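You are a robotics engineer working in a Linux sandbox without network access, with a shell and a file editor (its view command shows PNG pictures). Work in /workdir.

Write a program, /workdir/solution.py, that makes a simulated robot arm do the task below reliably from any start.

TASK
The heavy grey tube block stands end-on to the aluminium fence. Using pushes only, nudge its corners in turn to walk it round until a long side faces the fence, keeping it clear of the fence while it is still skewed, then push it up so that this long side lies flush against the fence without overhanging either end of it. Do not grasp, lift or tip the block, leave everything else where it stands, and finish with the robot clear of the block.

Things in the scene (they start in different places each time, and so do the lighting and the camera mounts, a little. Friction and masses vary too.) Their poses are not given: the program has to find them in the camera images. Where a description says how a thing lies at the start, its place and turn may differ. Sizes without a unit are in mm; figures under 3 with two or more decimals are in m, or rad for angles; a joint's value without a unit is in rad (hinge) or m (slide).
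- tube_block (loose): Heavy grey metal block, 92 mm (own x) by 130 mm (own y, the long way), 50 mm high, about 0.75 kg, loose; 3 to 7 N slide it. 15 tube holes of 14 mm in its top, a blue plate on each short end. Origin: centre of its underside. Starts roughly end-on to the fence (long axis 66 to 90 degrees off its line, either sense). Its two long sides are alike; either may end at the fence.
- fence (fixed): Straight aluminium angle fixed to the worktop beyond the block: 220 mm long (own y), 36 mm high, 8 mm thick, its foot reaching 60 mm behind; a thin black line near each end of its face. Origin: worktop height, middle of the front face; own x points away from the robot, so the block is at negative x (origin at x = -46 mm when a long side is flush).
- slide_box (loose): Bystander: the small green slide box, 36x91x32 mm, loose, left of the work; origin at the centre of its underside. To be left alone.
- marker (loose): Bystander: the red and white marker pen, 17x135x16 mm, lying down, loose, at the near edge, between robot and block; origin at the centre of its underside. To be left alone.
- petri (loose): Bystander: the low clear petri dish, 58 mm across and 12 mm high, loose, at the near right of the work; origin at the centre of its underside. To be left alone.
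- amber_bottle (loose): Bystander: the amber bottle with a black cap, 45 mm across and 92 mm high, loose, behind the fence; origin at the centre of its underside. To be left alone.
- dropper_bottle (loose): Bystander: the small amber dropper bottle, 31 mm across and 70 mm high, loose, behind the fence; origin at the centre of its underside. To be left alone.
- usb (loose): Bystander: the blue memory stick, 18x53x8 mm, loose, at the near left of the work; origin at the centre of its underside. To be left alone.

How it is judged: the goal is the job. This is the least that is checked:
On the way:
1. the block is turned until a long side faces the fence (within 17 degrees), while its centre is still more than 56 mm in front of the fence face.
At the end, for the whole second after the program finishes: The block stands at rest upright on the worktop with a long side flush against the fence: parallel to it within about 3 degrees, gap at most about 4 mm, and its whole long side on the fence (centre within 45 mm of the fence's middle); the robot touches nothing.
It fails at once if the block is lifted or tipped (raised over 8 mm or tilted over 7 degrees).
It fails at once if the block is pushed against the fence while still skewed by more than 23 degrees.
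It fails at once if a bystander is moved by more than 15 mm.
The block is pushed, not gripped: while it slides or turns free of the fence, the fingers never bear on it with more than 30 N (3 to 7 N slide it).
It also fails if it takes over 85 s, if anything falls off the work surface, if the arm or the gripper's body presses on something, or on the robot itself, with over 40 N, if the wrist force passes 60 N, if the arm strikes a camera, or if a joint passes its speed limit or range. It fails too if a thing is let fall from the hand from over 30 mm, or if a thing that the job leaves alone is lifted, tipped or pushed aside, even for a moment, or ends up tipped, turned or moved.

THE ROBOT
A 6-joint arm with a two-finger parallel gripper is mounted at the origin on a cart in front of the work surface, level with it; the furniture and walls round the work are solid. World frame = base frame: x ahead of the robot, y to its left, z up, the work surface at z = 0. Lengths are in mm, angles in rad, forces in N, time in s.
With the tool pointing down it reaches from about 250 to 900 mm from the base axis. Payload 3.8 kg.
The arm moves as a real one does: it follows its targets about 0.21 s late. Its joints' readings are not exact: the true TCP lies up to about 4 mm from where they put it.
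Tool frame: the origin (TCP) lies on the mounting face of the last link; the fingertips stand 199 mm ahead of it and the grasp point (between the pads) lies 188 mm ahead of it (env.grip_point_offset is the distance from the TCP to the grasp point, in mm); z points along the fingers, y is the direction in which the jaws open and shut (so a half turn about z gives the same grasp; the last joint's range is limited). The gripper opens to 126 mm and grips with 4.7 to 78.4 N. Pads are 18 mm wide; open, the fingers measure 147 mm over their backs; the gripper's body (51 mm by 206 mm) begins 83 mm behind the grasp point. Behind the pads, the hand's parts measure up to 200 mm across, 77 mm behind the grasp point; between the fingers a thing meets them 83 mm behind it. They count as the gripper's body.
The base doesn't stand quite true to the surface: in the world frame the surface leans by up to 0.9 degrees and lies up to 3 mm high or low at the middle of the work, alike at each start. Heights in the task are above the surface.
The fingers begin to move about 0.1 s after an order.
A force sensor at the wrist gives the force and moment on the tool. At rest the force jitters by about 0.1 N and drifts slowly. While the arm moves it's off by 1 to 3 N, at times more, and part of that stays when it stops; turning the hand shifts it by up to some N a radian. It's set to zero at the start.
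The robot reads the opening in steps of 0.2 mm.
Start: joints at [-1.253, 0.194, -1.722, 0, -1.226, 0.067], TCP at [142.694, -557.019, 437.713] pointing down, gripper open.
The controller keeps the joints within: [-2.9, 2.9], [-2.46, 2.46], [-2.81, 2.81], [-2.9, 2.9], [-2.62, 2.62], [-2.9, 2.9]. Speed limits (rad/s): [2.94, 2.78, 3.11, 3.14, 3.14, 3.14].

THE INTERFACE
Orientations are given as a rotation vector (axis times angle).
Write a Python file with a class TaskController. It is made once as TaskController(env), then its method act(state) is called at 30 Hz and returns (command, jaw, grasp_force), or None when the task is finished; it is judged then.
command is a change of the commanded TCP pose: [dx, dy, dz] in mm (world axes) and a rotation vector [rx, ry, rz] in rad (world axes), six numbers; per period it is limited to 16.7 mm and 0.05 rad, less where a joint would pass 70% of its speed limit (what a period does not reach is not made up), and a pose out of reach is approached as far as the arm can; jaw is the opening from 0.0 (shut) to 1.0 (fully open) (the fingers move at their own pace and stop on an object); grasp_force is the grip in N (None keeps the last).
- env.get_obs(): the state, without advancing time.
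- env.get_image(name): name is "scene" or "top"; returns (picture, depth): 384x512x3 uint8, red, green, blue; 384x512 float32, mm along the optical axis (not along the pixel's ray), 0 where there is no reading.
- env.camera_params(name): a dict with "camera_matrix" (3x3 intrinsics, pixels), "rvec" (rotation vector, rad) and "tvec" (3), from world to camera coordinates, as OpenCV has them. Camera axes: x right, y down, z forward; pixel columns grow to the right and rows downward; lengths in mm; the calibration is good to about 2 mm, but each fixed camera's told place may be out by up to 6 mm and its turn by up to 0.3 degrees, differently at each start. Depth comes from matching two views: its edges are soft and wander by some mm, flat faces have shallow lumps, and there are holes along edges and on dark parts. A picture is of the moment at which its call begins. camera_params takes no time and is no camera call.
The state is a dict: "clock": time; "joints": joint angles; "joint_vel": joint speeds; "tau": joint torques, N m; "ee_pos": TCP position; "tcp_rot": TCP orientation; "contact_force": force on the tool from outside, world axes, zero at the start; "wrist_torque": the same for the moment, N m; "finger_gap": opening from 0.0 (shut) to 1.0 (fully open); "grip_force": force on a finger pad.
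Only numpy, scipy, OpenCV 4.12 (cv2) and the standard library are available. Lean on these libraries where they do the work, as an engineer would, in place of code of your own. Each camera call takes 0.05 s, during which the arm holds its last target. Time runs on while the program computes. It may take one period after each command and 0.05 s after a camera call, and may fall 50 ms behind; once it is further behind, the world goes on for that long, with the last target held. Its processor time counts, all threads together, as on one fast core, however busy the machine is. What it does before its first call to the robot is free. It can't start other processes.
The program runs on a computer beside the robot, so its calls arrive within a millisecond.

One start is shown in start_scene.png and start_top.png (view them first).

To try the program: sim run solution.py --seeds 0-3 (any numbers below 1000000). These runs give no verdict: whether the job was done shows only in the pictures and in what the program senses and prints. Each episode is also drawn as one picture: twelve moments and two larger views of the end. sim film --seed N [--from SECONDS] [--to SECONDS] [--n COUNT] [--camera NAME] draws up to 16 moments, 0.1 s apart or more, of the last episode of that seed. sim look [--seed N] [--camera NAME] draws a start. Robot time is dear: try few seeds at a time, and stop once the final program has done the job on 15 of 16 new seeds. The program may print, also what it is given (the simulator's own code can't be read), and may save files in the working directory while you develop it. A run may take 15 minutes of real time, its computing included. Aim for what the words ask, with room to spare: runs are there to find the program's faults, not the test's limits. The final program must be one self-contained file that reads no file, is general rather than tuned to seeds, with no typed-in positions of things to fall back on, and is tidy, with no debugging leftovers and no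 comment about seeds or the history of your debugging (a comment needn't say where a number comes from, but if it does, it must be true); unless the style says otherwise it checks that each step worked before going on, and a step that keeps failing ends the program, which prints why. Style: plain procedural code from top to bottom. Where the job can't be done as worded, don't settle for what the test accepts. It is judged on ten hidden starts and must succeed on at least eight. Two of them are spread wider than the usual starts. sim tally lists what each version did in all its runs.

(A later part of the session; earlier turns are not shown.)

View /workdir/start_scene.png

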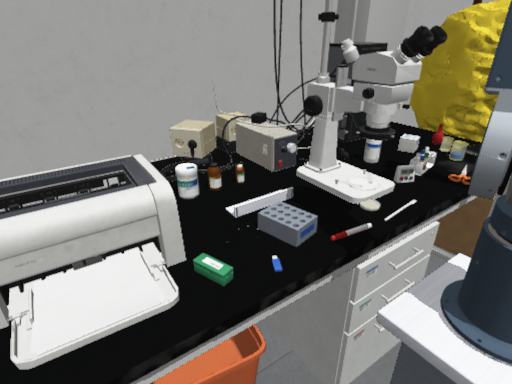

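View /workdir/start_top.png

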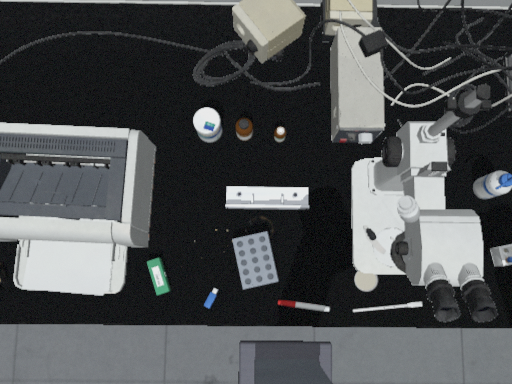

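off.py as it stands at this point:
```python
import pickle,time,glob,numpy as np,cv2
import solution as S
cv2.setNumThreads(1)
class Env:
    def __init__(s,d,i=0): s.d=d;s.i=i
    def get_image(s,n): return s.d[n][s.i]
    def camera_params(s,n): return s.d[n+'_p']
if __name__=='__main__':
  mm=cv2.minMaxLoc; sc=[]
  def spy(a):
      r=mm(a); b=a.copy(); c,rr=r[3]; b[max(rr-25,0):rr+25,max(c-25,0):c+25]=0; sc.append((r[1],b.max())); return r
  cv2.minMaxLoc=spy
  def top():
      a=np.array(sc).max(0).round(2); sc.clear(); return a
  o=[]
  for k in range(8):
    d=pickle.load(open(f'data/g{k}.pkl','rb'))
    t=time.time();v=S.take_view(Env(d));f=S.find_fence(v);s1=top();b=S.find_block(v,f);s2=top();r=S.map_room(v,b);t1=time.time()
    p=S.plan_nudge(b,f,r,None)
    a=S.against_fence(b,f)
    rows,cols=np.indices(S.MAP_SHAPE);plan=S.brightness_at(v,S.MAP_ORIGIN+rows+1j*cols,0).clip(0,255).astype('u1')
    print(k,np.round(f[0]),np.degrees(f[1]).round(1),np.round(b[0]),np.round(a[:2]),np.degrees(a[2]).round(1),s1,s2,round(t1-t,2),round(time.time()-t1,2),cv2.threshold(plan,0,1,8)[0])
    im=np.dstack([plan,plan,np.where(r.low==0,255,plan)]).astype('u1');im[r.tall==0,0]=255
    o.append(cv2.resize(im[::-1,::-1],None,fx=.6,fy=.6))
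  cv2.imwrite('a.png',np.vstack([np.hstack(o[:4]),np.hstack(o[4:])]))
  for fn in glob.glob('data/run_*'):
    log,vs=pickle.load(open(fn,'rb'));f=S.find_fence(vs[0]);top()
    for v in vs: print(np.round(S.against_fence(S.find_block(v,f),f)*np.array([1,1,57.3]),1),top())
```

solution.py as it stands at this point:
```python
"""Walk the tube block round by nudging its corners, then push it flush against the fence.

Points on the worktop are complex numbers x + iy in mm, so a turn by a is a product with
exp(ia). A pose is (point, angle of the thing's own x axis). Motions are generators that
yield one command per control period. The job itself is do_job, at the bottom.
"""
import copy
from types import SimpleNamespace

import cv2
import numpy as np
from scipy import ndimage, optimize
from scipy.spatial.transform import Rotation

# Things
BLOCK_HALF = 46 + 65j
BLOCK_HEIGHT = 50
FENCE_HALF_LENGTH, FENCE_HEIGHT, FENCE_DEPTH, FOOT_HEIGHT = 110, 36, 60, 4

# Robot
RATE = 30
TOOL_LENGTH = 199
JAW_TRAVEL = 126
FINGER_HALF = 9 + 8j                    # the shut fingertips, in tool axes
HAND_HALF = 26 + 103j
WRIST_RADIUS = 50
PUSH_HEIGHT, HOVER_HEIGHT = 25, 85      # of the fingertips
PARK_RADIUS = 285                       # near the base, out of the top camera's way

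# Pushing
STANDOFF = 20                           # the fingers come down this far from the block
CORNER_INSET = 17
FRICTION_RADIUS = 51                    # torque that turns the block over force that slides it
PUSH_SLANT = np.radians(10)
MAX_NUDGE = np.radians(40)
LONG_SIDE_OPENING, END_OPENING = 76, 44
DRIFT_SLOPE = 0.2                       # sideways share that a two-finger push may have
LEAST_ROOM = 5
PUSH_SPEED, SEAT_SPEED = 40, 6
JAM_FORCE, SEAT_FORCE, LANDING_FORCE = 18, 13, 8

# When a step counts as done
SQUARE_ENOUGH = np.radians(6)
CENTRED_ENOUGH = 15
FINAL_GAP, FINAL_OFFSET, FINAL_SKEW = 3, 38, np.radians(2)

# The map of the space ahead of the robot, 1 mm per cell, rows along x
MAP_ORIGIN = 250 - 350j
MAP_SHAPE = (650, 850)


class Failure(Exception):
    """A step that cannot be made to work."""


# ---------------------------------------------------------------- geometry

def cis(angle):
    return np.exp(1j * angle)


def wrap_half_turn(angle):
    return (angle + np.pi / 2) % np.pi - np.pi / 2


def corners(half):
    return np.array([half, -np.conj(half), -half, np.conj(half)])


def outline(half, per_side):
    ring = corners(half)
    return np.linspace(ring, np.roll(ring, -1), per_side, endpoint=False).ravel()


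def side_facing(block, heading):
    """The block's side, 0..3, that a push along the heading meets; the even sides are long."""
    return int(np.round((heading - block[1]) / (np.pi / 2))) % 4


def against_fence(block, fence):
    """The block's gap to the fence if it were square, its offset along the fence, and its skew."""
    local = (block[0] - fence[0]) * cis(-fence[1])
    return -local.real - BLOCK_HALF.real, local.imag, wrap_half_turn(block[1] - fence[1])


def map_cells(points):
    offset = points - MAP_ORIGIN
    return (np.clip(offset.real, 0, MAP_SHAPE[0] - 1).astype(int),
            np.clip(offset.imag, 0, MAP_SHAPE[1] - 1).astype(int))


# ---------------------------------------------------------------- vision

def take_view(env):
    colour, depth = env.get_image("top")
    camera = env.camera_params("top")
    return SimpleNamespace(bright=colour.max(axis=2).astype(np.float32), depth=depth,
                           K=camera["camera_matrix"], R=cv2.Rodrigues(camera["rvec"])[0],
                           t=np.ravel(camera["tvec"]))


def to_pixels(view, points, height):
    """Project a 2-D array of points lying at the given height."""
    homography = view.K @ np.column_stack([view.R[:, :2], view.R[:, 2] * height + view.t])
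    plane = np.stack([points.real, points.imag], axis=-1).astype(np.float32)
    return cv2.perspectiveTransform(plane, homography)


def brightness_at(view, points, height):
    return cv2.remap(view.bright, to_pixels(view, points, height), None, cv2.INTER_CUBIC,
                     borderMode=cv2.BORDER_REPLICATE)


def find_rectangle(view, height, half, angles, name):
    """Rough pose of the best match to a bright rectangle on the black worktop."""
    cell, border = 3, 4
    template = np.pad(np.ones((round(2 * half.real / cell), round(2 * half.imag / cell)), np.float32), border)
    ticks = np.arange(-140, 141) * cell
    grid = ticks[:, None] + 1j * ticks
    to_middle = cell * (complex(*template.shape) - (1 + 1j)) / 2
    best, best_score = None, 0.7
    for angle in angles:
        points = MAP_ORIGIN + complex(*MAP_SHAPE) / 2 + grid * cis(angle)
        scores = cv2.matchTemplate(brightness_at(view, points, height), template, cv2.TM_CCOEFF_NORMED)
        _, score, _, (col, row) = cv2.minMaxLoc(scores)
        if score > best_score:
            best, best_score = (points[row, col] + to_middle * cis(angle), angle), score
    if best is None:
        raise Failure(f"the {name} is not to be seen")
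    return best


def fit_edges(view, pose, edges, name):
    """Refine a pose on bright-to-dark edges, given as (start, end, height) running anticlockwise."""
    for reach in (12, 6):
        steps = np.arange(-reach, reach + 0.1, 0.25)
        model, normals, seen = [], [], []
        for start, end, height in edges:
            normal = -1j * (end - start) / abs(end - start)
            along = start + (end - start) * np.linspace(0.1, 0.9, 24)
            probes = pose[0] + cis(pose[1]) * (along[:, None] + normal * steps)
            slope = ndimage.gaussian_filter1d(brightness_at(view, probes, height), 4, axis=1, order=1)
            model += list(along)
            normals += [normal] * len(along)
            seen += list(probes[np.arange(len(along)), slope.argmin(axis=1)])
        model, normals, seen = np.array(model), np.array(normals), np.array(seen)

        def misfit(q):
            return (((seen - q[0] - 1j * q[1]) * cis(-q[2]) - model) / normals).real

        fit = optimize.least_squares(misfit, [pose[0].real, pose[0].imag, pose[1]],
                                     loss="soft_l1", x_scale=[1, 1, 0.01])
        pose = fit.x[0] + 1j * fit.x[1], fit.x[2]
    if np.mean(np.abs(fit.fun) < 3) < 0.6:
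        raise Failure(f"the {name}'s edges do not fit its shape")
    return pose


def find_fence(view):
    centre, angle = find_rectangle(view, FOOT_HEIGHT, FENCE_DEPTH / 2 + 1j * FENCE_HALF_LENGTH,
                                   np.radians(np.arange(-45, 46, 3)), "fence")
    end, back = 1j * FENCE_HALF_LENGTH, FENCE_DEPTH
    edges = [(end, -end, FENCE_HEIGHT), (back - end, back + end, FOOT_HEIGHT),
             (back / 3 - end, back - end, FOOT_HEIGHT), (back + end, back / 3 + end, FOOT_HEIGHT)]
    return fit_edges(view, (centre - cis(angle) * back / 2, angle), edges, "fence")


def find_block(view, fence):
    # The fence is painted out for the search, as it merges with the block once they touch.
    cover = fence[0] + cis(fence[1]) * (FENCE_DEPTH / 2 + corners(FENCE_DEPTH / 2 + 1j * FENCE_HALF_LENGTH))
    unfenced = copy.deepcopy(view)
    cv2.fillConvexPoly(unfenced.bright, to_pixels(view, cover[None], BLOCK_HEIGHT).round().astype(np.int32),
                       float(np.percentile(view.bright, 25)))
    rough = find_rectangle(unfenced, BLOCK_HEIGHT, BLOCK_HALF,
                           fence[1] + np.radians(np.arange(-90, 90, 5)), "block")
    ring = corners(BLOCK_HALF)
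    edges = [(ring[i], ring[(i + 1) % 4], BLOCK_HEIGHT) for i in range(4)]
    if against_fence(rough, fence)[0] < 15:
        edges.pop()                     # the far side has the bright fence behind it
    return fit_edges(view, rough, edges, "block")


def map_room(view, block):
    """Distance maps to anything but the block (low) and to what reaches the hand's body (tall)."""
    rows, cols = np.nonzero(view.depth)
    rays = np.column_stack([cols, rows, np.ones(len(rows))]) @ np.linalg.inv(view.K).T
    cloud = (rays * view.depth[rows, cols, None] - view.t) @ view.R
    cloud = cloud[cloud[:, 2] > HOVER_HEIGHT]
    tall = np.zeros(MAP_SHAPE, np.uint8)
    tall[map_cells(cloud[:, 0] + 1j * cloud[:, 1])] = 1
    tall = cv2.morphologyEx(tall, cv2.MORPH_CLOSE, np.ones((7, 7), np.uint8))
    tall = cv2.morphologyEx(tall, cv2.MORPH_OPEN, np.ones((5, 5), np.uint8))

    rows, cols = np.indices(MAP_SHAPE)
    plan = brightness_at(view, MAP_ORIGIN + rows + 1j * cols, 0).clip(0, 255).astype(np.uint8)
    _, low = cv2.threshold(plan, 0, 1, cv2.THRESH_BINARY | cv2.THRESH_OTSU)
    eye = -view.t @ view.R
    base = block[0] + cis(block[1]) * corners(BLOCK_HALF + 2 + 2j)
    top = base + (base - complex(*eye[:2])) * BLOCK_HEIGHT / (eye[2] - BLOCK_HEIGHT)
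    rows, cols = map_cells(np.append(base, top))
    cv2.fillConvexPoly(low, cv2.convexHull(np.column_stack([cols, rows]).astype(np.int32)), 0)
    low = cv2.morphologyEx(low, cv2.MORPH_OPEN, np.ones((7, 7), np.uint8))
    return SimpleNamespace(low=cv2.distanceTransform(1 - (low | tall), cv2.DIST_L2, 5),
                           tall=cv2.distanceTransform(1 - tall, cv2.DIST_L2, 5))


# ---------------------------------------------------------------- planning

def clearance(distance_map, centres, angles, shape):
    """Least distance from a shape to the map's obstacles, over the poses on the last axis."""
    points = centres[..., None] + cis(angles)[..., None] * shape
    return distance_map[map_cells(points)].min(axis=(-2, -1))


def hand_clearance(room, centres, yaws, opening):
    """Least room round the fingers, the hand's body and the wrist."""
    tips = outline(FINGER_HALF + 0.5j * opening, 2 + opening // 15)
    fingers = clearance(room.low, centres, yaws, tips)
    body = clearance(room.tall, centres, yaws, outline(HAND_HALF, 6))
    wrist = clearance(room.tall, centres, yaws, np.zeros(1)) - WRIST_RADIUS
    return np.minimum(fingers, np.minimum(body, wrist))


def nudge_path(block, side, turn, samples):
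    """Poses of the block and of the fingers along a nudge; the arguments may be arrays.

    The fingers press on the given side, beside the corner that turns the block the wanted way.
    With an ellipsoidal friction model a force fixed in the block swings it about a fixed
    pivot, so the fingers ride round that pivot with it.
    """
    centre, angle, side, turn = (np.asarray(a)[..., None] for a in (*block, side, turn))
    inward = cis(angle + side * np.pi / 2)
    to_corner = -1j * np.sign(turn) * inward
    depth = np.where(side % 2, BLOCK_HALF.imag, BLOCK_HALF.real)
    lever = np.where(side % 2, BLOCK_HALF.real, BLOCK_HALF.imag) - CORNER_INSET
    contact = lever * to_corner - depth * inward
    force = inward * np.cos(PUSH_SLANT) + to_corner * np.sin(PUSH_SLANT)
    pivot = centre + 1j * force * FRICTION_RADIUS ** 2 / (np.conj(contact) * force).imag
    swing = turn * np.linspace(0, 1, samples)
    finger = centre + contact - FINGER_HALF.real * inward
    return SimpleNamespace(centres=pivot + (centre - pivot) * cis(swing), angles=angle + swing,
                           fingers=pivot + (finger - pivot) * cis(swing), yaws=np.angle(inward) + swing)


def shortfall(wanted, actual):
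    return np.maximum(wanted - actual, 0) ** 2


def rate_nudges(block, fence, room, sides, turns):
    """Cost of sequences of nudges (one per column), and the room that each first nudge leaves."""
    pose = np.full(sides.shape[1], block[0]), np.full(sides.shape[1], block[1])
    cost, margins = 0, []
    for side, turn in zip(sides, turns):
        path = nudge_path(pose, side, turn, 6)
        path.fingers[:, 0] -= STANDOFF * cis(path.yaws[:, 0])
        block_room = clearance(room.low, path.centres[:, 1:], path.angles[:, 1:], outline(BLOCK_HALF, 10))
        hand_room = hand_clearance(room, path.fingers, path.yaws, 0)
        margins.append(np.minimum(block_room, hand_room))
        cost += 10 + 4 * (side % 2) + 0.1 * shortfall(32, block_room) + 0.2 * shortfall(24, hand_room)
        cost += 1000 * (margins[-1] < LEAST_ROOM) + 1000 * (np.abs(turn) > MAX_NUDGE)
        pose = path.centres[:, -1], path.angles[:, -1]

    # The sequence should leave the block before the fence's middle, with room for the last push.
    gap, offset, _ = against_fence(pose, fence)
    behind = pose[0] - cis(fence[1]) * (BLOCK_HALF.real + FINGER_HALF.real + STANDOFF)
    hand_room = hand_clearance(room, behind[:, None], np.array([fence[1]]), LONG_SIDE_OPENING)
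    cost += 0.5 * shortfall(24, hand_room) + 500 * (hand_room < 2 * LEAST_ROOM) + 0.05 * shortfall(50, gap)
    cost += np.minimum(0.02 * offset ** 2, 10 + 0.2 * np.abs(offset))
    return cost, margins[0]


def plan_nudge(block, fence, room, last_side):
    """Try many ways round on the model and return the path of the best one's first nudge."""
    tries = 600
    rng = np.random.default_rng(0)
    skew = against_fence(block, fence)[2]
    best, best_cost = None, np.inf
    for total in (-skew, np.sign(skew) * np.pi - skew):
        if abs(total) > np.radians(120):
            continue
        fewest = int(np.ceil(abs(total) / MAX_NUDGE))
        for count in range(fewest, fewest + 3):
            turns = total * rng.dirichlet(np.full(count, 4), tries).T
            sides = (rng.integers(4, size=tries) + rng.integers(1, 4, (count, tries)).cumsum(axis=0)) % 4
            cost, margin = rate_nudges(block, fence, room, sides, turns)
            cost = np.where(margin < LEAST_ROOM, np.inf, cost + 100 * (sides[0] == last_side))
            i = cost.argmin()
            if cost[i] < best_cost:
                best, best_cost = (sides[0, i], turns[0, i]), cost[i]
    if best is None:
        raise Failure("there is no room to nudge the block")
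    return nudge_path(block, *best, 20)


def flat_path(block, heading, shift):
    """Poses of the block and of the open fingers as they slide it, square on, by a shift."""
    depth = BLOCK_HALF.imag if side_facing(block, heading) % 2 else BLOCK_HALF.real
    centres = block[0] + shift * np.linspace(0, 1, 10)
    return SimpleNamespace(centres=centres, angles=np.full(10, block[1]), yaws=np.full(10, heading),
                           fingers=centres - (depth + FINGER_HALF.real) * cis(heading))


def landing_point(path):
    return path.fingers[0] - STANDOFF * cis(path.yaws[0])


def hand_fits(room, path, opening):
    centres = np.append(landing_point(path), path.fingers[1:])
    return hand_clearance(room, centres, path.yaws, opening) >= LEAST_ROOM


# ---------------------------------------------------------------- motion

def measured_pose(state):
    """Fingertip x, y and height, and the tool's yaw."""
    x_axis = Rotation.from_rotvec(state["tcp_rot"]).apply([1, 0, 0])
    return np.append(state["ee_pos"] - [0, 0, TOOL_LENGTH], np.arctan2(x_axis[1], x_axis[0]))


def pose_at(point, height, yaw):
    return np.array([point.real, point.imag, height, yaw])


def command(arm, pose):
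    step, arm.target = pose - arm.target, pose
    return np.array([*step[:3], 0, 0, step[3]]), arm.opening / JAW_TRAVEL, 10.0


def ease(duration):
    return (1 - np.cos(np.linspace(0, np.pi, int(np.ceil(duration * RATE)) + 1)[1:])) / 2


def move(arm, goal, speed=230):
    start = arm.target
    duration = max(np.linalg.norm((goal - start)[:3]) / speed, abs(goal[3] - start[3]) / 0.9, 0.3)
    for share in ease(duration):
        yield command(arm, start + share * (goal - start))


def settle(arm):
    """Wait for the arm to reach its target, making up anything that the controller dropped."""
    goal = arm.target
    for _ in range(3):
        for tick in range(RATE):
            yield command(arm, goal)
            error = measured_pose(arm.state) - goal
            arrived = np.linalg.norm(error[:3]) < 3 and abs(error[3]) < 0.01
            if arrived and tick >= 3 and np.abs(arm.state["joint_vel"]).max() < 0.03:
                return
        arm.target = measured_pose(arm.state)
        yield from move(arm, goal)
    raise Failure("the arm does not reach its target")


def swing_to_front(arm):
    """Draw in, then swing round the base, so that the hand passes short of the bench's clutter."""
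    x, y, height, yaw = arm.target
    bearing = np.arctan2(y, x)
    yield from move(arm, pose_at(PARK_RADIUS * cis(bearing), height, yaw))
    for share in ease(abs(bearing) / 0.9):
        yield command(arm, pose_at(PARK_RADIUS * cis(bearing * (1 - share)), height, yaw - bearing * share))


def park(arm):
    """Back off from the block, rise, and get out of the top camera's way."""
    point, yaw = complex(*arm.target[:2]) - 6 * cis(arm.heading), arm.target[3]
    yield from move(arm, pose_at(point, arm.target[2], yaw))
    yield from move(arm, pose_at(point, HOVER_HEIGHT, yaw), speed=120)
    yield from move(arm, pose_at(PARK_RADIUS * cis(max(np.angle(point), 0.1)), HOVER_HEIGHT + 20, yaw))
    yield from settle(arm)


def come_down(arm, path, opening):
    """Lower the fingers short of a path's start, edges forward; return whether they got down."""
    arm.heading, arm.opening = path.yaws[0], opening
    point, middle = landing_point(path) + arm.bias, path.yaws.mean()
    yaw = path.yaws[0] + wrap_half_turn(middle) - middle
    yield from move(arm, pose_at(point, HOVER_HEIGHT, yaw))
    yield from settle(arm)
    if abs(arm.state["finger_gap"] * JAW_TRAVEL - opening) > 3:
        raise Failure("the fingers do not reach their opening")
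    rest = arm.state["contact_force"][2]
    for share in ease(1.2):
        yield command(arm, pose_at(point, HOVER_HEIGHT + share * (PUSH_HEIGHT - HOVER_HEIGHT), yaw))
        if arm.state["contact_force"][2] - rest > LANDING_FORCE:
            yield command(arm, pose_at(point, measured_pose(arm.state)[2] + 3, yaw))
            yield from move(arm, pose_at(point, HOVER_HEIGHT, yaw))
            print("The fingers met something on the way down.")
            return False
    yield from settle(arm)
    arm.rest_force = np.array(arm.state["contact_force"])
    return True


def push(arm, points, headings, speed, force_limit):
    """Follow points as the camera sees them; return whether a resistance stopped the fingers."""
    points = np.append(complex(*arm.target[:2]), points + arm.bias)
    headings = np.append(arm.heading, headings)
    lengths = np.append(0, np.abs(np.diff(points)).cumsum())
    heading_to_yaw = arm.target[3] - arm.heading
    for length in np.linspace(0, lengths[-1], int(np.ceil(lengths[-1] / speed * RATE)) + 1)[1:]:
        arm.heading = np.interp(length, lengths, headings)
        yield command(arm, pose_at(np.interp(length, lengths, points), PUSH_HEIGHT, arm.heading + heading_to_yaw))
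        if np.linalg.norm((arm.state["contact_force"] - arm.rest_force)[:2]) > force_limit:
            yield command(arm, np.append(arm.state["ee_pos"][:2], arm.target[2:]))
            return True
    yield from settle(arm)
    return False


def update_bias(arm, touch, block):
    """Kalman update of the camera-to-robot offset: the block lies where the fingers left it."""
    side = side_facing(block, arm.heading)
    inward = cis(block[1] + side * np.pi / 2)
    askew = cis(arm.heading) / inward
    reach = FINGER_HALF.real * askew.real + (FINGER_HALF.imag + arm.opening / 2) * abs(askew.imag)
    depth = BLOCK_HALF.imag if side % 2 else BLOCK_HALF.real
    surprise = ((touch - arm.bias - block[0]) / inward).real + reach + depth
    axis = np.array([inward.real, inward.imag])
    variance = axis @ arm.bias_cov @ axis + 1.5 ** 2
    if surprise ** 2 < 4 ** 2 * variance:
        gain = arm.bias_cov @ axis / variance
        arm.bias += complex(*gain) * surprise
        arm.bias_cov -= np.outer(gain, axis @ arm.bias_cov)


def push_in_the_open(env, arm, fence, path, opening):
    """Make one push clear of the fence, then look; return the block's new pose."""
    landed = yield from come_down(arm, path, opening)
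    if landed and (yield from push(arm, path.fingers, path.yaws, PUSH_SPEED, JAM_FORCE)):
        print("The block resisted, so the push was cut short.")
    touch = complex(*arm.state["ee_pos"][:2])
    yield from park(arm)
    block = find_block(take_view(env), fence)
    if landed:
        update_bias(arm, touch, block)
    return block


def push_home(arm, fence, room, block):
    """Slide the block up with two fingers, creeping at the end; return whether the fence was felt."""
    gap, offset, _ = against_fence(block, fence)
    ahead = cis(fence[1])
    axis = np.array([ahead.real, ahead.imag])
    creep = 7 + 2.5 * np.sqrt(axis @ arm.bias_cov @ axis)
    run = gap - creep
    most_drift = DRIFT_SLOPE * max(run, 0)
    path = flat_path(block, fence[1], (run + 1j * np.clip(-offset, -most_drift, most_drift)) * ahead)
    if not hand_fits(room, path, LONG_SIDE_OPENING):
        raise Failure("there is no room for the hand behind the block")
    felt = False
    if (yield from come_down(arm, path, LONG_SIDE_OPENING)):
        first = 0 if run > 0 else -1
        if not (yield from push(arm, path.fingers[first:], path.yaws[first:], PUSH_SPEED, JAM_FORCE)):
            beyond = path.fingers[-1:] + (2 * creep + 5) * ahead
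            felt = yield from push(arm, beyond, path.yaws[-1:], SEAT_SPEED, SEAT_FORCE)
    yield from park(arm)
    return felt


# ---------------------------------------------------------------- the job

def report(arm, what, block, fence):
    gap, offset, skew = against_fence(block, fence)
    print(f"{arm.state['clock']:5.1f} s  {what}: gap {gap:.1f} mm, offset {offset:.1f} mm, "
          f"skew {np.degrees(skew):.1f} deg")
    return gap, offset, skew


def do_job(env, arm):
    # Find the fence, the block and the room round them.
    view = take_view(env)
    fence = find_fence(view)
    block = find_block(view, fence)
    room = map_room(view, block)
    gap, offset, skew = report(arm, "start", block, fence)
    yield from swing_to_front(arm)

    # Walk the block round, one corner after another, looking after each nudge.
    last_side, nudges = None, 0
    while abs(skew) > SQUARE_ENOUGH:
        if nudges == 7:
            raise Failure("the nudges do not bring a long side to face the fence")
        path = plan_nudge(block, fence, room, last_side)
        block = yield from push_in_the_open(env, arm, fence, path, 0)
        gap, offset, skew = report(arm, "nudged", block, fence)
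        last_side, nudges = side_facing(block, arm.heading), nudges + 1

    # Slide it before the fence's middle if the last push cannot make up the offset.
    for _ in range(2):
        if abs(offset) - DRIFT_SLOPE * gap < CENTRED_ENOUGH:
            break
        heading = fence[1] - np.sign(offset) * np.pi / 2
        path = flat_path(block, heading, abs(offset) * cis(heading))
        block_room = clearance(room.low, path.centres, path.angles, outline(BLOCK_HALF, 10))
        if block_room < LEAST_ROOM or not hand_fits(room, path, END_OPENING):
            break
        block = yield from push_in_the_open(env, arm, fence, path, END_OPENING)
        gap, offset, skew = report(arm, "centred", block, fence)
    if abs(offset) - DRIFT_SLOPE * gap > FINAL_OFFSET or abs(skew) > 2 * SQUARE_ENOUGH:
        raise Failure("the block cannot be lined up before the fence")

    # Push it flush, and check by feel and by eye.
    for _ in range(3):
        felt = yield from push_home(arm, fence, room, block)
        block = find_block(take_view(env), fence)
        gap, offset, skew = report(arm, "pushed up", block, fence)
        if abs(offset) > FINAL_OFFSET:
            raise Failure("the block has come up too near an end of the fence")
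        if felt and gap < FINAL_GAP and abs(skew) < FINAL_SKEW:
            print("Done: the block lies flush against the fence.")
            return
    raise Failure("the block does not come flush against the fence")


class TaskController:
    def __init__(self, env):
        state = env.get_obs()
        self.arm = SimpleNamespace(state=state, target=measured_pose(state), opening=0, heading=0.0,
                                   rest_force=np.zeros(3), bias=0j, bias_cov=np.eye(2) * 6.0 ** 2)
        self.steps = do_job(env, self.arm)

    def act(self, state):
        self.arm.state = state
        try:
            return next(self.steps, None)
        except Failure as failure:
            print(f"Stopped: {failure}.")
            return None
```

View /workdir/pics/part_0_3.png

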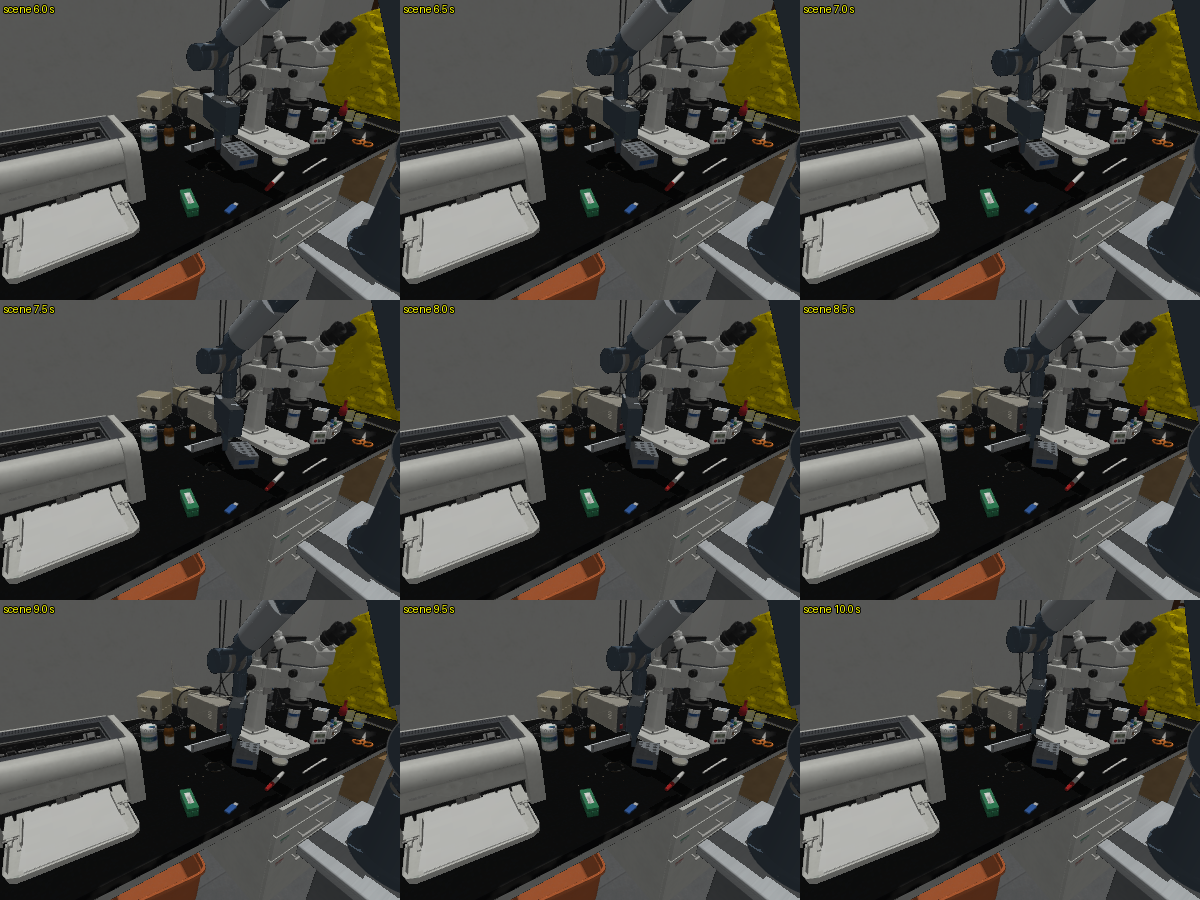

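```bash
cd /workdir; cat > sh.py <<'E'
import pickle,glob,copy,numpy as np,cv2,solution as S
g=np.random.default_rng(0);res={}
for fn in sorted(glob.glob('data/run_*')):
    log,vs=pickle.load(open(fn,'rb'));f=S.find_fence(vs[0])
    for v in vs[:3]+vs[-1:]:
        b=S.find_block(v,f);c=S.to_pixels(v,np.array([[b[0]]]),50)[0,0];y,x=np.indices(v.bright.shape)
        for kind in('shadow','deep','glare'):
            w=copy.deepcopy(v);a=g.uniform(0,np.pi)
            if kind!='glare': w.bright*=np.where((x-c[0])*np.cos(a)+(y-c[1])*np.sin(a)>g.uniform(-15,15),.6 if kind=='shadow' else .45,1).astype('f4')
            else: w.bright=np.minimum(w.bright+60*np.exp(-((x-c[0]-g.uniform(-40,40))**2+(y-c[1]-g.uniform(-40,40))**2)/2/50**2),255).astype('f4')
            try: q=S.find_block(w,f);e=(abs(q[0]-b[0]),abs(np.degrees(S.wrap_half_turn(q[1]-b[1]))))
            except S.Failure as ex: e=(99,99);print(kind,ex)
            res.setdefault(kind,[]).append(e)
for k,e in res.items(): print(k,len(e),np.sort(np.array(e),0)[-4:].round(1).T)
E
python3 sh.py
```

```text
deep the block is not to be seen
deep the block is not to be seen
deep the block is not to be seen
deep the block is not to be seen
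deep the block is not to be seen
deep the block is not to be seen
shadow 28 [[0.1 0.1 0.1 0.2]
 [0.1 0.1 0.1 0.2]]
deep 28 [[99. 99. 99. 99.]
 [99. 99. 99. 99.]]
glare 28 [[0.  0.  0.  0.1]
 [0.  0.  0.  0.1]]
```

```bash
cd /workdir; python3 - <<'E'
s=open('solution.py').read()
s=s.replace('''        scores = cv2.matchTemplate(brightness_at(view, points, height), template, cv2.TM_CCOEFF_NORMED)
''','''        plan = np.log(brightness_at(view, points, height).clip(20))     # the logarithm tames shadows
        scores = cv2.matchTemplate(plan, template, cv2.TM_CCOEFF_NORMED)
''')
open('solution.py','w').write(s)
E
python3 sh.py; python3 off.py
```

```text
shadow 28 [[0.1 0.1 0.1 0.2]
 [0.1 0.1 0.1 0.2]]
deep 28 [[0.2 0.4 0.6 0.7]
 [0.2 0.3 0.5 0.7]]
glare 28 [[0.  0.  0.  0.1]
 [0.  0.  0.  0. ]]
0 (639+66j) 10.2 (494+35j) [102.  -6.] 86.0 [0.93 0.54] [0.93 0.6 ] 0.23 0.09 95.0
1 (696+6j) 1.9 (543-4j) [107.  -5.] 74.6 [0.93 0.56] [0.93 0.59] 0.18 0.07 97.0
2 (675+174j) -9.5 (536+213j) [97. 15.] 69.7 [0.93 0.55] [0.91 0.58] 0.17 0.07 99.0
3 (677+39j) -11.4 (546+95j) [93. 29.] -79.0 [0.92 0.56] [0.92 0.59] 0.19 0.07 98.0
4 (591+155j) -2.7 (457+171j) [89. 10.] 82.2 [0.96 0.54] [0.9 0.6] 0.17 0.09 113.0
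5 (651+45j) -9.9 (510+61j) [96. -8.] 75.1 [0.93 0.54] [0.94 0.58] 0.16 0.07 108.0
6 (615+63j) -5.2 (462+68j) [107.  -8.] 69.3 [0.93 0.55] [0.94 0.58] 0.17 0.07 103.0
7 (675+191j) -6.1 (530+233j) [103.  26.] -75.3 [0.95 0.57] [0.92 0.59] 0.18 0.08 104.0
[106.9  -8.3  69.3] [0.94 0.58]
[91.  16.  30.4] [0.93 0.61]
[113.9   5.7  -0.2] [0.94 0.65]
[ 0.4 -1.7  0.1] [0.92 0.65]
[102.   -5.6  86. ] [0.93 0.6 ]
[105.8  32.6 -57.1] [0.92 0.59]
[76.3  4.5 -9.7] [0.93 0.63]
[85.4  7.5  1.8] [0.92 0.63]
[ 1. -1.  0.] [0.91 0.63]
[89.3  9.6 82.2] [0.9  0.59]
[ 90.4 -15.5 -69.2] [0.92 0.6 ]
[107.5  11.1 -30.2] [0.94 0.59]
[84.8  1.2 -0.2] [0.92 0.67]
[ 84.1 -20.3   0.1] [0.94 0.67]
[83.  20.2  0.2] [0.93 0.67]
[1.2 5.2 0.1] [0.91 0.67]
[1.3 5.2 0. ] [0.91 0.67]
[1.3 5.1 0.1] [0.91 0.67]
[95.8 -8.4 75.1] [0.94 0.58]
[84.6 14.4 35.7] [0.94 0.61]
[113.    0.2  -0.2] [0.94 0.64]
[ 0.3 -1.6 -0.1] [0.94 0.64]
[97.3 15.4 69.6] [0.91 0.58]
[110.3  -6.   32.8] [0.89 0.59]
[84.4  1.4  0.1] [0.91 0.6 ]
[ 1.2 -0.4  0.2] [0.88 0.6 ]
[107.4  -4.5  74.5] [0.93 0.59]
[121.9 -33.6  38.5] [0.91 0.57]
[ 92.1 -16.4   0.1] [0.91 0.63]
[0.9 0.  0.1] [0.9  0.63]
[ 93.1  28.6 -79. ] [0.92 0.59]
[ 75.5  -9.6 -31.6] [0.91 0.58]
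[103.4   2.3   3.7] [0.91 0.59]
[ 0.8 -4.1  0. ] [0.9  0.59]
```

```bash
cd /workdir; sim run solution.py --seeds 100-107
```

```text
seed 100: ran (37.7 s, 0.65 s of it while the program computed)
  peaks (forces smoothed over 0.04 s; joint_speed as a share of its limit): {'wrist_N': 17.39, 'joint_speed': 0.46}
  printed:
      0.0 s  start: gap 89.4 mm, offset 6.9 mm, skew -71.1 deg
     11.3 s  nudged: gap 101.0 mm, offset 24.8 mm, skew -43.0 deg
     18.8 s  nudged: gap 81.1 mm, offset 10.6 mm, skew -7.1 deg
     26.1 s  nudged: gap 87.4 mm, offset 12.1 mm, skew 0.4 deg
     36.3 s  pushed up: gap 0.3 mm, offset 0.0 mm, skew -0.0 deg
    Done: the block lies flush against the fence.
seed 101: ran (38.47 s, 0.72 s of it while the program computed)
  peaks (forces smoothed over 0.04 s; joint_speed as a share of its limit): {'wrist_N': 18.97, 'joint_speed': 0.49}
  printed:
      0.0 s  start: gap 102.9 mm, offset 29.6 mm, skew 83.8 deg
     10.9 s  nudged: gap 108.8 mm, offset 11.3 mm, skew 61.0 deg
     19.4 s  nudged: gap 80.5 mm, offset -10.6 mm, skew 28.9 deg
     27.6 s  nudged: gap 59.7 mm, offset -1.1 mm, skew 0.1 deg
     37.0 s  pushed up: gap 0.8 mm, offset -0.0 mm, skew 0.3 deg
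    Done: the block lies flush against the fence.
seed 102: ran (55.08 s, 0.93 s of it while the program computed)
  peaks (forces smoothed over 0.04 s; joint_speed as a share of its limit): {'wrist_N': 17.25, 'joint_speed': 0.53}
  printed:
      0.0 s  start: gap 95.5 mm, offset -3.2 mm, skew -87.0 deg
     10.4 s  nudged: gap 104.3 mm, offset -2.5 mm, skew 85.6 deg
     19.1 s  nudged: gap 109.7 mm, offset -23.2 mm, skew 54.7 deg
     27.8 s  nudged: gap 83.7 mm, offset -46.8 mm, skew 23.6 deg
     35.7 s  nudged: gap 64.0 mm, offset -43.7 mm, skew 0.3 deg
     43.5 s  centred: gap 64.3 mm, offset -0.5 mm, skew 0.1 deg
     53.6 s  pushed up: gap 1.4 mm, offset -0.7 mm, skew 0.1 deg
    Done: the block lies flush against the fence.
seed 103: ran (38.43 s, 0.64 s of it while the program computed)
  peaks (forces smoothed over 0.04 s; joint_speed as a share of its limit): {'wrist_N': 20.75, 'joint_speed': 0.46}
  printed:
      0.0 s  start: gap 91.3 mm, offset -28.0 mm, skew -82.4 deg
     11.8 s  nudged: gap 103.1 mm, offset 6.4 mm, skew -41.3 deg
     18.6 s  nudged: gap 86.8 mm, offset -7.0 mm, skew -19.3 deg
     26.4 s  nudged: gap 99.5 mm, offset -2.0 mm, skew -0.2 deg
     37.0 s  pushed up: gap 0.7 mm, offset 1.4 mm, skew 0.1 deg
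    Done: the block lies flush against the fence.
seed 104: ran (37.34 s, 0.62 s of it while the program computed)
  peaks (forces smoothed over 0.04 s; joint_speed as a share of its limit): {'wrist_N': 18.71, 'joint_speed': 0.47}
  printed:
      0.0 s  start: gap 100.8 mm, offset 18.1 mm, skew 86.0 deg
     11.2 s  nudged: gap 109.1 mm, offset -16.1 mm, skew 50.5 deg
     18.2 s  nudged: gap 92.5 mm, offset 0.8 mm, skew 18.5 deg
     25.5 s  nudged: gap 107.4 mm, offset -4.0 mm, skew 0.2 deg
     35.9 s  pushed up: gap 0.7 mm, offset -0.2 mm, skew 0.2 deg
    Done: the block lies flush against the fence.
seed 105: ran (37.65 s, 0.63 s of it while the program computed)
  peaks (forces smoothed over 0.04 s; joint_speed as a share of its limit): {'wrist_N': 21.45, 'joint_speed': 0.46}
  printed:
      0.0 s  start: gap 100.8 mm, offset -20.7 mm, skew -88.2 deg
     11.6 s  nudged: gap 106.4 mm, offset 11.4 mm, skew -49.5 deg
     18.6 s  nudged: gap 86.0 mm, offset -7.2 mm, skew -20.8 deg
     26.1 s  nudged: gap 99.9 mm, offset -2.1 mm, skew -0.1 deg
     36.2 s  pushed up: gap 1.0 mm, offset -0.9 mm, skew 0.1 deg
    Done: the block lies flush against the fence.
seed 106: ran (37.9 s, 0.68 s of it while the program computed)
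  peaks (forces smoothed over 0.04 s; joint_speed as a share of its limit): {'wrist_N': 18.46, 'joint_speed': 0.46}
  printed:
      0.0 s  start: gap 87.1 mm, offset -25.6 mm, skew 75.9 deg
     10.8 s  nudged: gap 94.6 mm, offset -51.2 mm, skew 46.6 deg
     17.2 s  nudged: gap 81.7 mm, offset -38.2 mm, skew 24.5 deg
     25.0 s  nudged: gap 90.3 mm, offset -13.5 mm, skew -0.2 deg
     36.4 s  pushed up: gap 0.6 mm, offset -1.3 mm, skew 0.5 deg
    Done: the block lies flush against the fence.
seed 107: ran (36.87 s, 0.62 s of it while the program computed)
  peaks (forces smoothed over 0.04 s; joint_speed as a share of its limit): {'wrist_N': 19.95, 'joint_speed': 0.46}
  printed:
      0.0 s  start: gap 98.6 mm, offset -29.3 mm, skew -67.6 deg
     10.2 s  nudged: gap 102.5 mm, offset -21.6 mm, skew -56.3 deg
     17.2 s  nudged: gap 87.8 mm, offset -40.1 mm, skew -25.8 deg
     24.8 s  nudged: gap 107.5 mm, offset -31.5 mm, skew -0.2 deg
     35.4 s  pushed up: gap 1.0 mm, offset -11.3 mm, skew -0.0 deg
    Done: the block lies flush against the fence.
seed 100 drawn, picture: /workdir/pics/film_24_100.png
seed 101 drawn, picture: /workdir/pics/film_24_101.png
seed 102 drawn, picture: /workdir/pics/film_24_102.png
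seed 103 drawn, picture: /workdir/pics/film_24_103.png
seed 104 drawn, picture: /workdir/pics/film_24_104.png
seed 105 drawn, picture: /workdir/pics/film_24_105.png
seed 106 drawn, picture: /workdir/pics/film_24_106.png
seed 107 drawn, picture: /workdir/pics/film_24_107.png
8 run
```

```bash
cd /workdir; sim run solution.py --seeds 108-115; sim tally; python3 - <<'E'
import cv2,glob,numpy as np
o=[]
for s in range(100,116):
    a=cv2.imread(sorted(glob.glob(f'pics/film_*_{s}.png'))[-1])
    st=a[675:,:600][120:390,140:460]
    o.append(cv2.putText(cv2.resize(st,None,fx=1.5,fy=1.5),str(s),(5,25),0,.8,(0,255,255),2))
cv2.imwrite('a.png',np.vstack([np.hstack(o[k:k+4]) for k in range(0,16,4)]))
E
```

View /workdir/a.png

View /workdir/pics/film_24_102.png

```text
seed 108: ran (30.47 s, 0.57 s of it while the program computed)
  peaks (forces smoothed over 0.04 s; joint_speed as a share of its limit): {'wrist_N': 20.26, 'joint_speed': 0.46}
  printed:
      0.0 s  start: gap 103.9 mm, offset -29.3 mm, skew -71.9 deg
     11.4 s  nudged: gap 120.4 mm, offset -7.8 mm, skew -34.7 deg
     18.6 s  nudged: gap 97.8 mm, offset -20.6 mm, skew -0.2 deg
     29.0 s  pushed up: gap 0.5 mm, offset -3.5 mm, skew -0.0 deg
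    Done: the block lies flush against the fence.
seed 109: ran (40.5 s, 0.68 s of it while the program computed)
  peaks (forces smoothed over 0.04 s; joint_speed as a share of its limit): {'wrist_N': 18.28, 'joint_speed': 0.46}
  printed:
      0.0 s  start: gap 96.9 mm, offset -20.9 mm, skew -89.7 deg
     12.0 s  nudged: gap 105.5 mm, offset 3.3 mm, skew -55.9 deg
     19.1 s  nudged: gap 95.9 mm, offset -9.6 mm, skew -33.0 deg
     27.6 s  nudged: gap 123.0 mm, offset 3.5 mm, skew -0.1 deg
     39.1 s  pushed up: gap 0.3 mm, offset 0.2 mm, skew 0.1 deg
    Done: the block lies flush against the fence.
seed 110: ran (45.0 s, 0.83 s of it while the program computed)
  peaks (forces smoothed over 0.04 s; joint_speed as a share of its limit): {'wrist_N': 20.15, 'joint_speed': 0.62}
  printed:
      0.0 s  start: gap 103.8 mm, offset 25.7 mm, skew -80.6 deg
     11.2 s  nudged: gap 96.9 mm, offset 1.3 mm, skew -41.6 deg
     18.9 s  nudged: gap 89.4 mm, offset 14.2 mm, skew -28.4 deg
     26.3 s  nudged: gap 97.4 mm, offset -6.0 mm, skew -11.3 deg
     33.4 s  nudged: gap 89.5 mm, offset -8.1 mm, skew -0.1 deg
     43.5 s  pushed up: gap 1.0 mm, offset -1.0 mm, skew 0.4 deg
    Done: the block lies flush against the fence.
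seed 111: ran (37.12 s, 0.7 s of it while the program computed)
  peaks (forces smoothed over 0.04 s; joint_speed as a share of its limit): {'wrist_N': 20.53, 'joint_speed': 0.5}
  printed:
      0.0 s  start: gap 92.0 mm, offset -25.1 mm, skew -69.1 deg
     10.1 s  nudged: gap 96.7 mm, offset -16.0 mm, skew -55.7 deg
     18.5 s  nudged: gap 76.3 mm, offset 5.5 mm, skew -24.1 deg
     26.3 s  nudged: gap 58.7 mm, offset -2.0 mm, skew -0.4 deg
     35.6 s  pushed up: gap 0.0 mm, offset -0.3 mm, skew -0.3 deg
    Done: the block lies flush against the fence.
seed 112: ran (43.29 s, 0.82 s of it while the program computed)
  peaks (forces smoothed over 0.04 s; joint_speed as a share of its limit): {'wrist_N': 18.27, 'joint_speed': 0.51}
  printed:
      0.0 s  start: gap 107.4 mm, offset -1.0 mm, skew 79.2 deg
     10.8 s  nudged: gap 82.2 mm, offset -9.4 mm, skew 52.1 deg
     18.4 s  nudged: gap 87.5 mm, offset -15.6 mm, skew 40.3 deg
     25.8 s  nudged: gap 63.1 mm, offset -4.8 mm, skew 6.3 deg
     32.5 s  nudged: gap 68.5 mm, offset -4.7 mm, skew 0.3 deg
     41.8 s  pushed up: gap 1.1 mm, offset -1.2 mm, skew 0.1 deg
    Done: the block lies flush against the fence.
seed 113: ran (30.14 s, 0.51 s of it while the program computed)
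  peaks (forces smoothed over 0.04 s; joint_speed as a share of its limit): {'wrist_N': 18.61, 'joint_speed': 0.46}
  printed:
      0.0 s  start: gap 99.3 mm, offset 35.4 mm, skew 74.5 deg
     11.6 s  nudged: gap 111.2 mm, offset 13.3 mm, skew 35.1 deg
     18.8 s  nudged: gap 84.6 mm, offset 26.9 mm, skew 0.1 deg
     28.7 s  pushed up: gap 0.8 mm, offset 11.7 mm, skew -0.4 deg
    Done: the block lies flush against the fence.
seed 114: ran (38.95 s, 0.63 s of it while the program computed)
  peaks (forces smoothed over 0.04 s; joint_speed as a share of its limit): {'wrist_N': 18.59, 'joint_speed': 0.46}
  printed:
      0.0 s  start: gap 96.5 mm, offset 10.3 mm, skew -89.4 deg
     11.6 s  nudged: gap 102.2 mm, offset -26.0 mm, skew 57.1 deg
     19.3 s  nudged: gap 83.7 mm, offset -4.4 mm, skew 17.5 deg
     27.0 s  nudged: gap 98.1 mm, offset -8.7 mm, skew -0.1 deg
     37.5 s  pushed up: gap 0.7 mm, offset -1.5 mm, skew -0.1 deg
    Done: the block lies flush against the fence.
seed 115: ran (37.23 s, 0.74 s of it while the program computed)
  peaks (forces smoothed over 0.04 s; joint_speed as a share of its limit): {'wrist_N': 20.61, 'joint_speed': 0.46}
  printed:
      0.0 s  start: gap 108.8 mm, offset -26.5 mm, skew 85.9 deg
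     11.3 s  nudged: gap 102.7 mm, offset -3.5 mm, skew 48.5 deg
     18.6 s  nudged: gap 112.7 mm, offset -14.7 mm, skew 31.8 deg
     25.7 s  nudged: gap 89.4 mm, offset -3.9 mm, skew 0.1 deg
     35.8 s  pushed up: gap 0.6 mm, offset -1.1 mm, skew -0.1 deg
    Done: the block lies flush against the fence.
seed 108 drawn, picture: /workdir/pics/film_32_108.png
seed 109 drawn, picture: /workdir/pics/film_32_109.png
seed 110 drawn, picture: /workdir/pics/film_32_110.png
seed 111 drawn, picture: /workdir/pics/film_32_111.png
seed 112 drawn, picture: /workdir/pics/film_32_112.png
seed 113 drawn, picture: /workdir/pics/film_32_113.png
seed 114 drawn, picture: /workdir/pics/film_32_114.png
seed 115 drawn, picture: /workdir/pics/film_32_115.png
8 run
version 1, grab.py: 8 runs, on seeds 0-7; peak wrist force 0 N, highest fall 0 mm, largest shift of a thing to be left alone 0 mm
version 2, e1.py: 1 runs, on seeds 0; peak wrist force 1 N, highest fall 0 mm, largest shift of a thing to be left alone 0 mm
version 3, dev.py: 2 runs, on seeds 0-1; peak wrist force 17 N, highest fall 0 mm, largest shift of a thing to be left alone 0 mm
version 4, dev.py: 4 runs, on seeds 2-5; peak wrist force 20 N, highest fall 0 mm, largest shift of a thing to be left alone 0 mm
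version 5, dev2.py: 1 runs, on seeds 6; peak wrist force 19 N, highest fall 0 mm, largest shift of a thing to be left alone 0 mm
version 6, solution.py as it stands: 16 runs, on seeds 100-115; peak wrist force 21 N, highest fall 0 mm, largest shift of a thing to be left alone 0 mm
```

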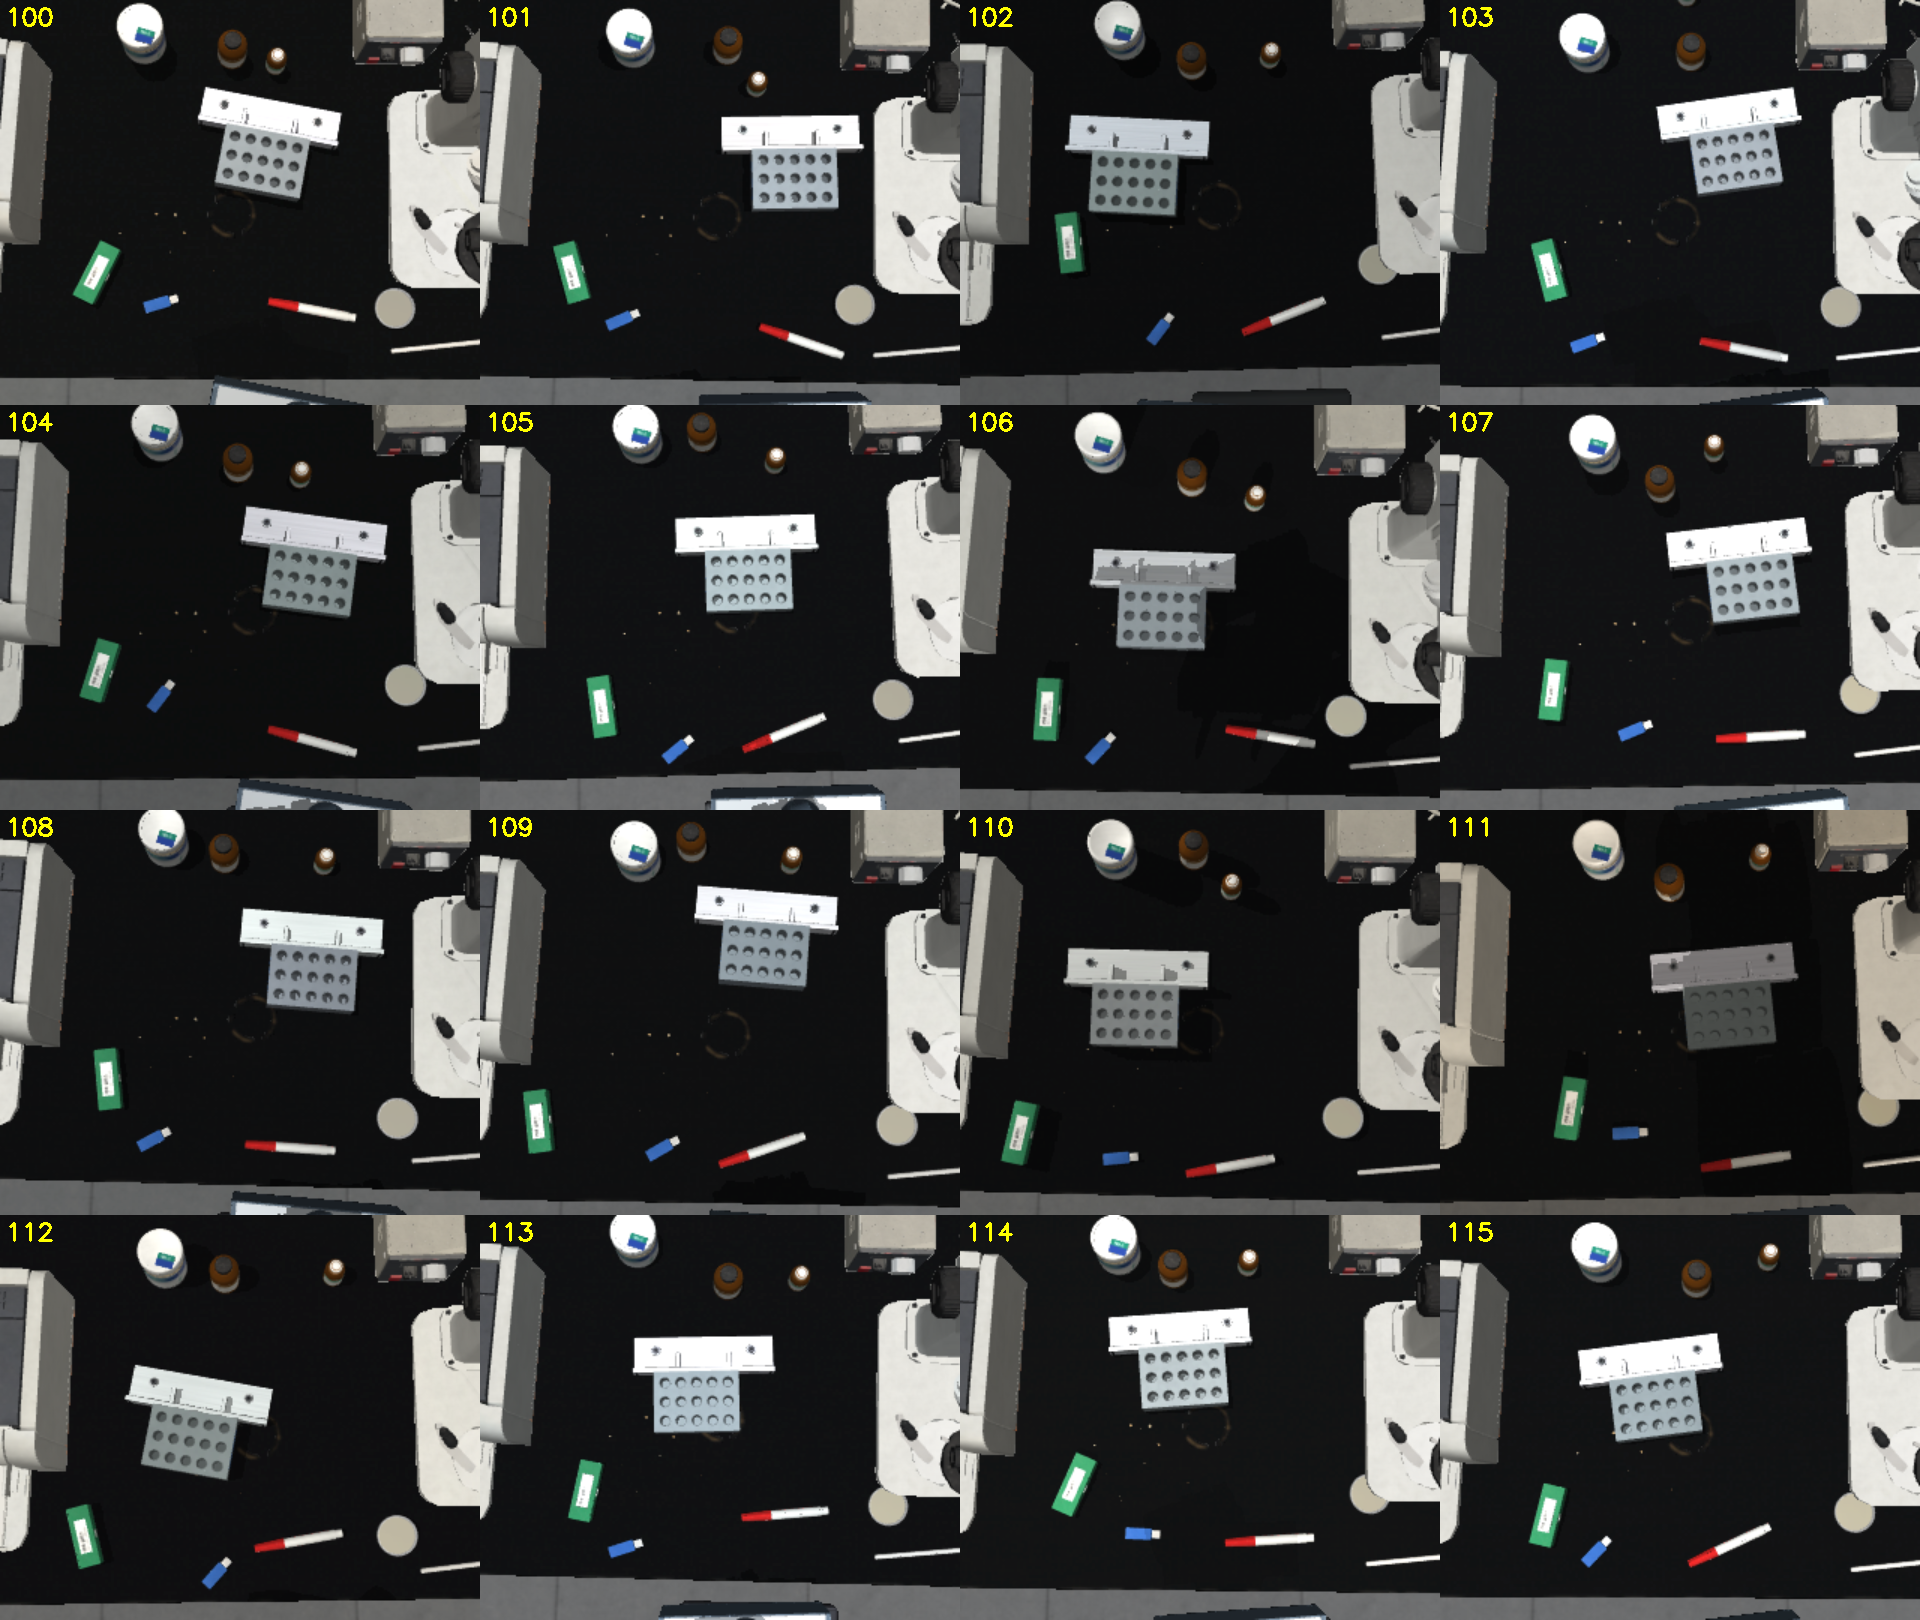

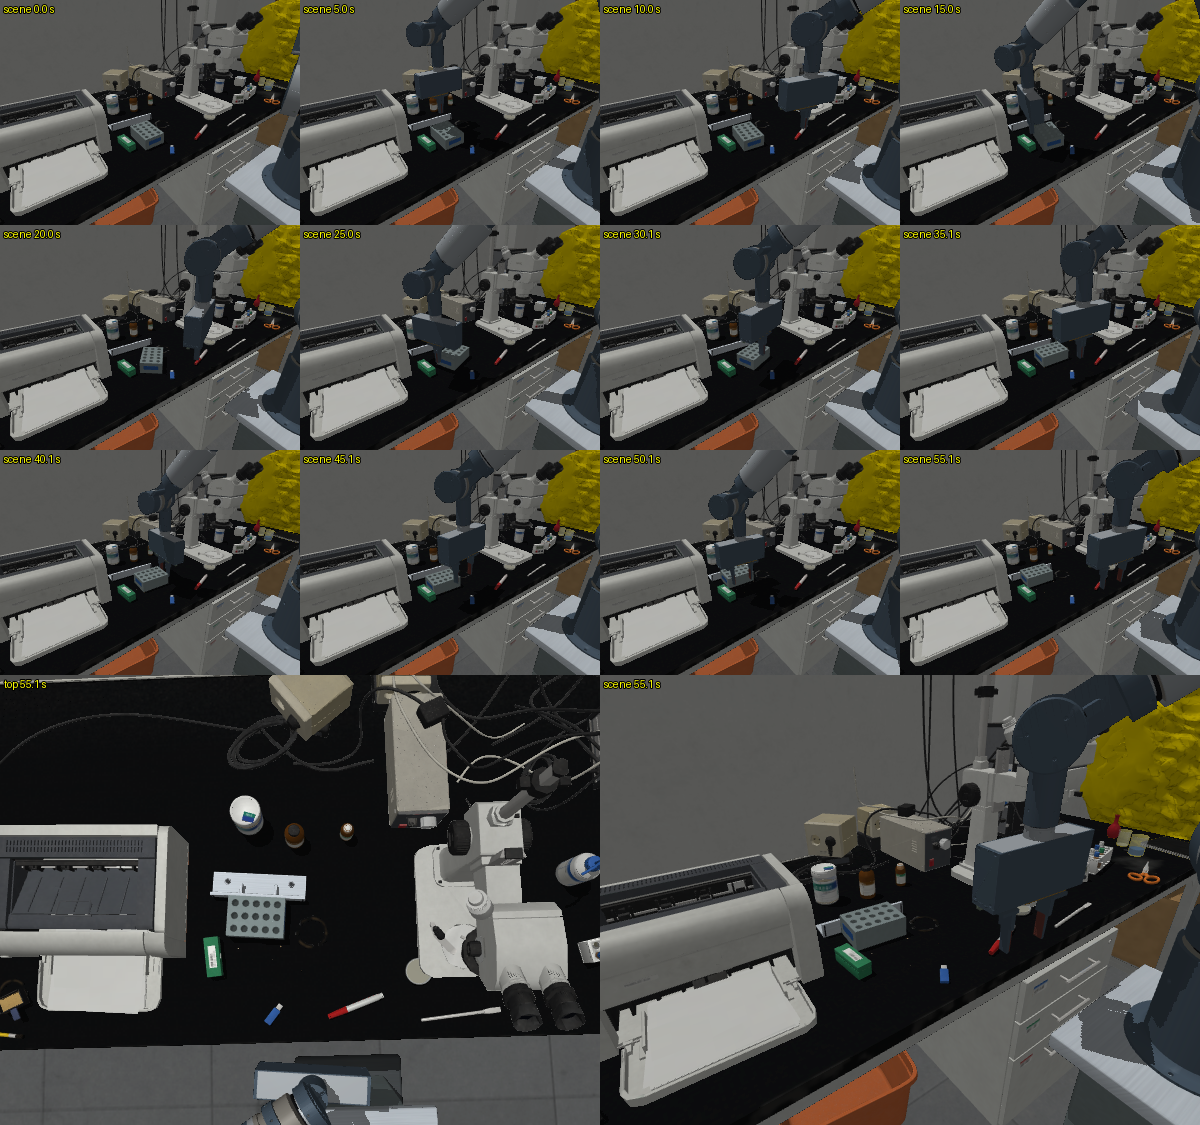

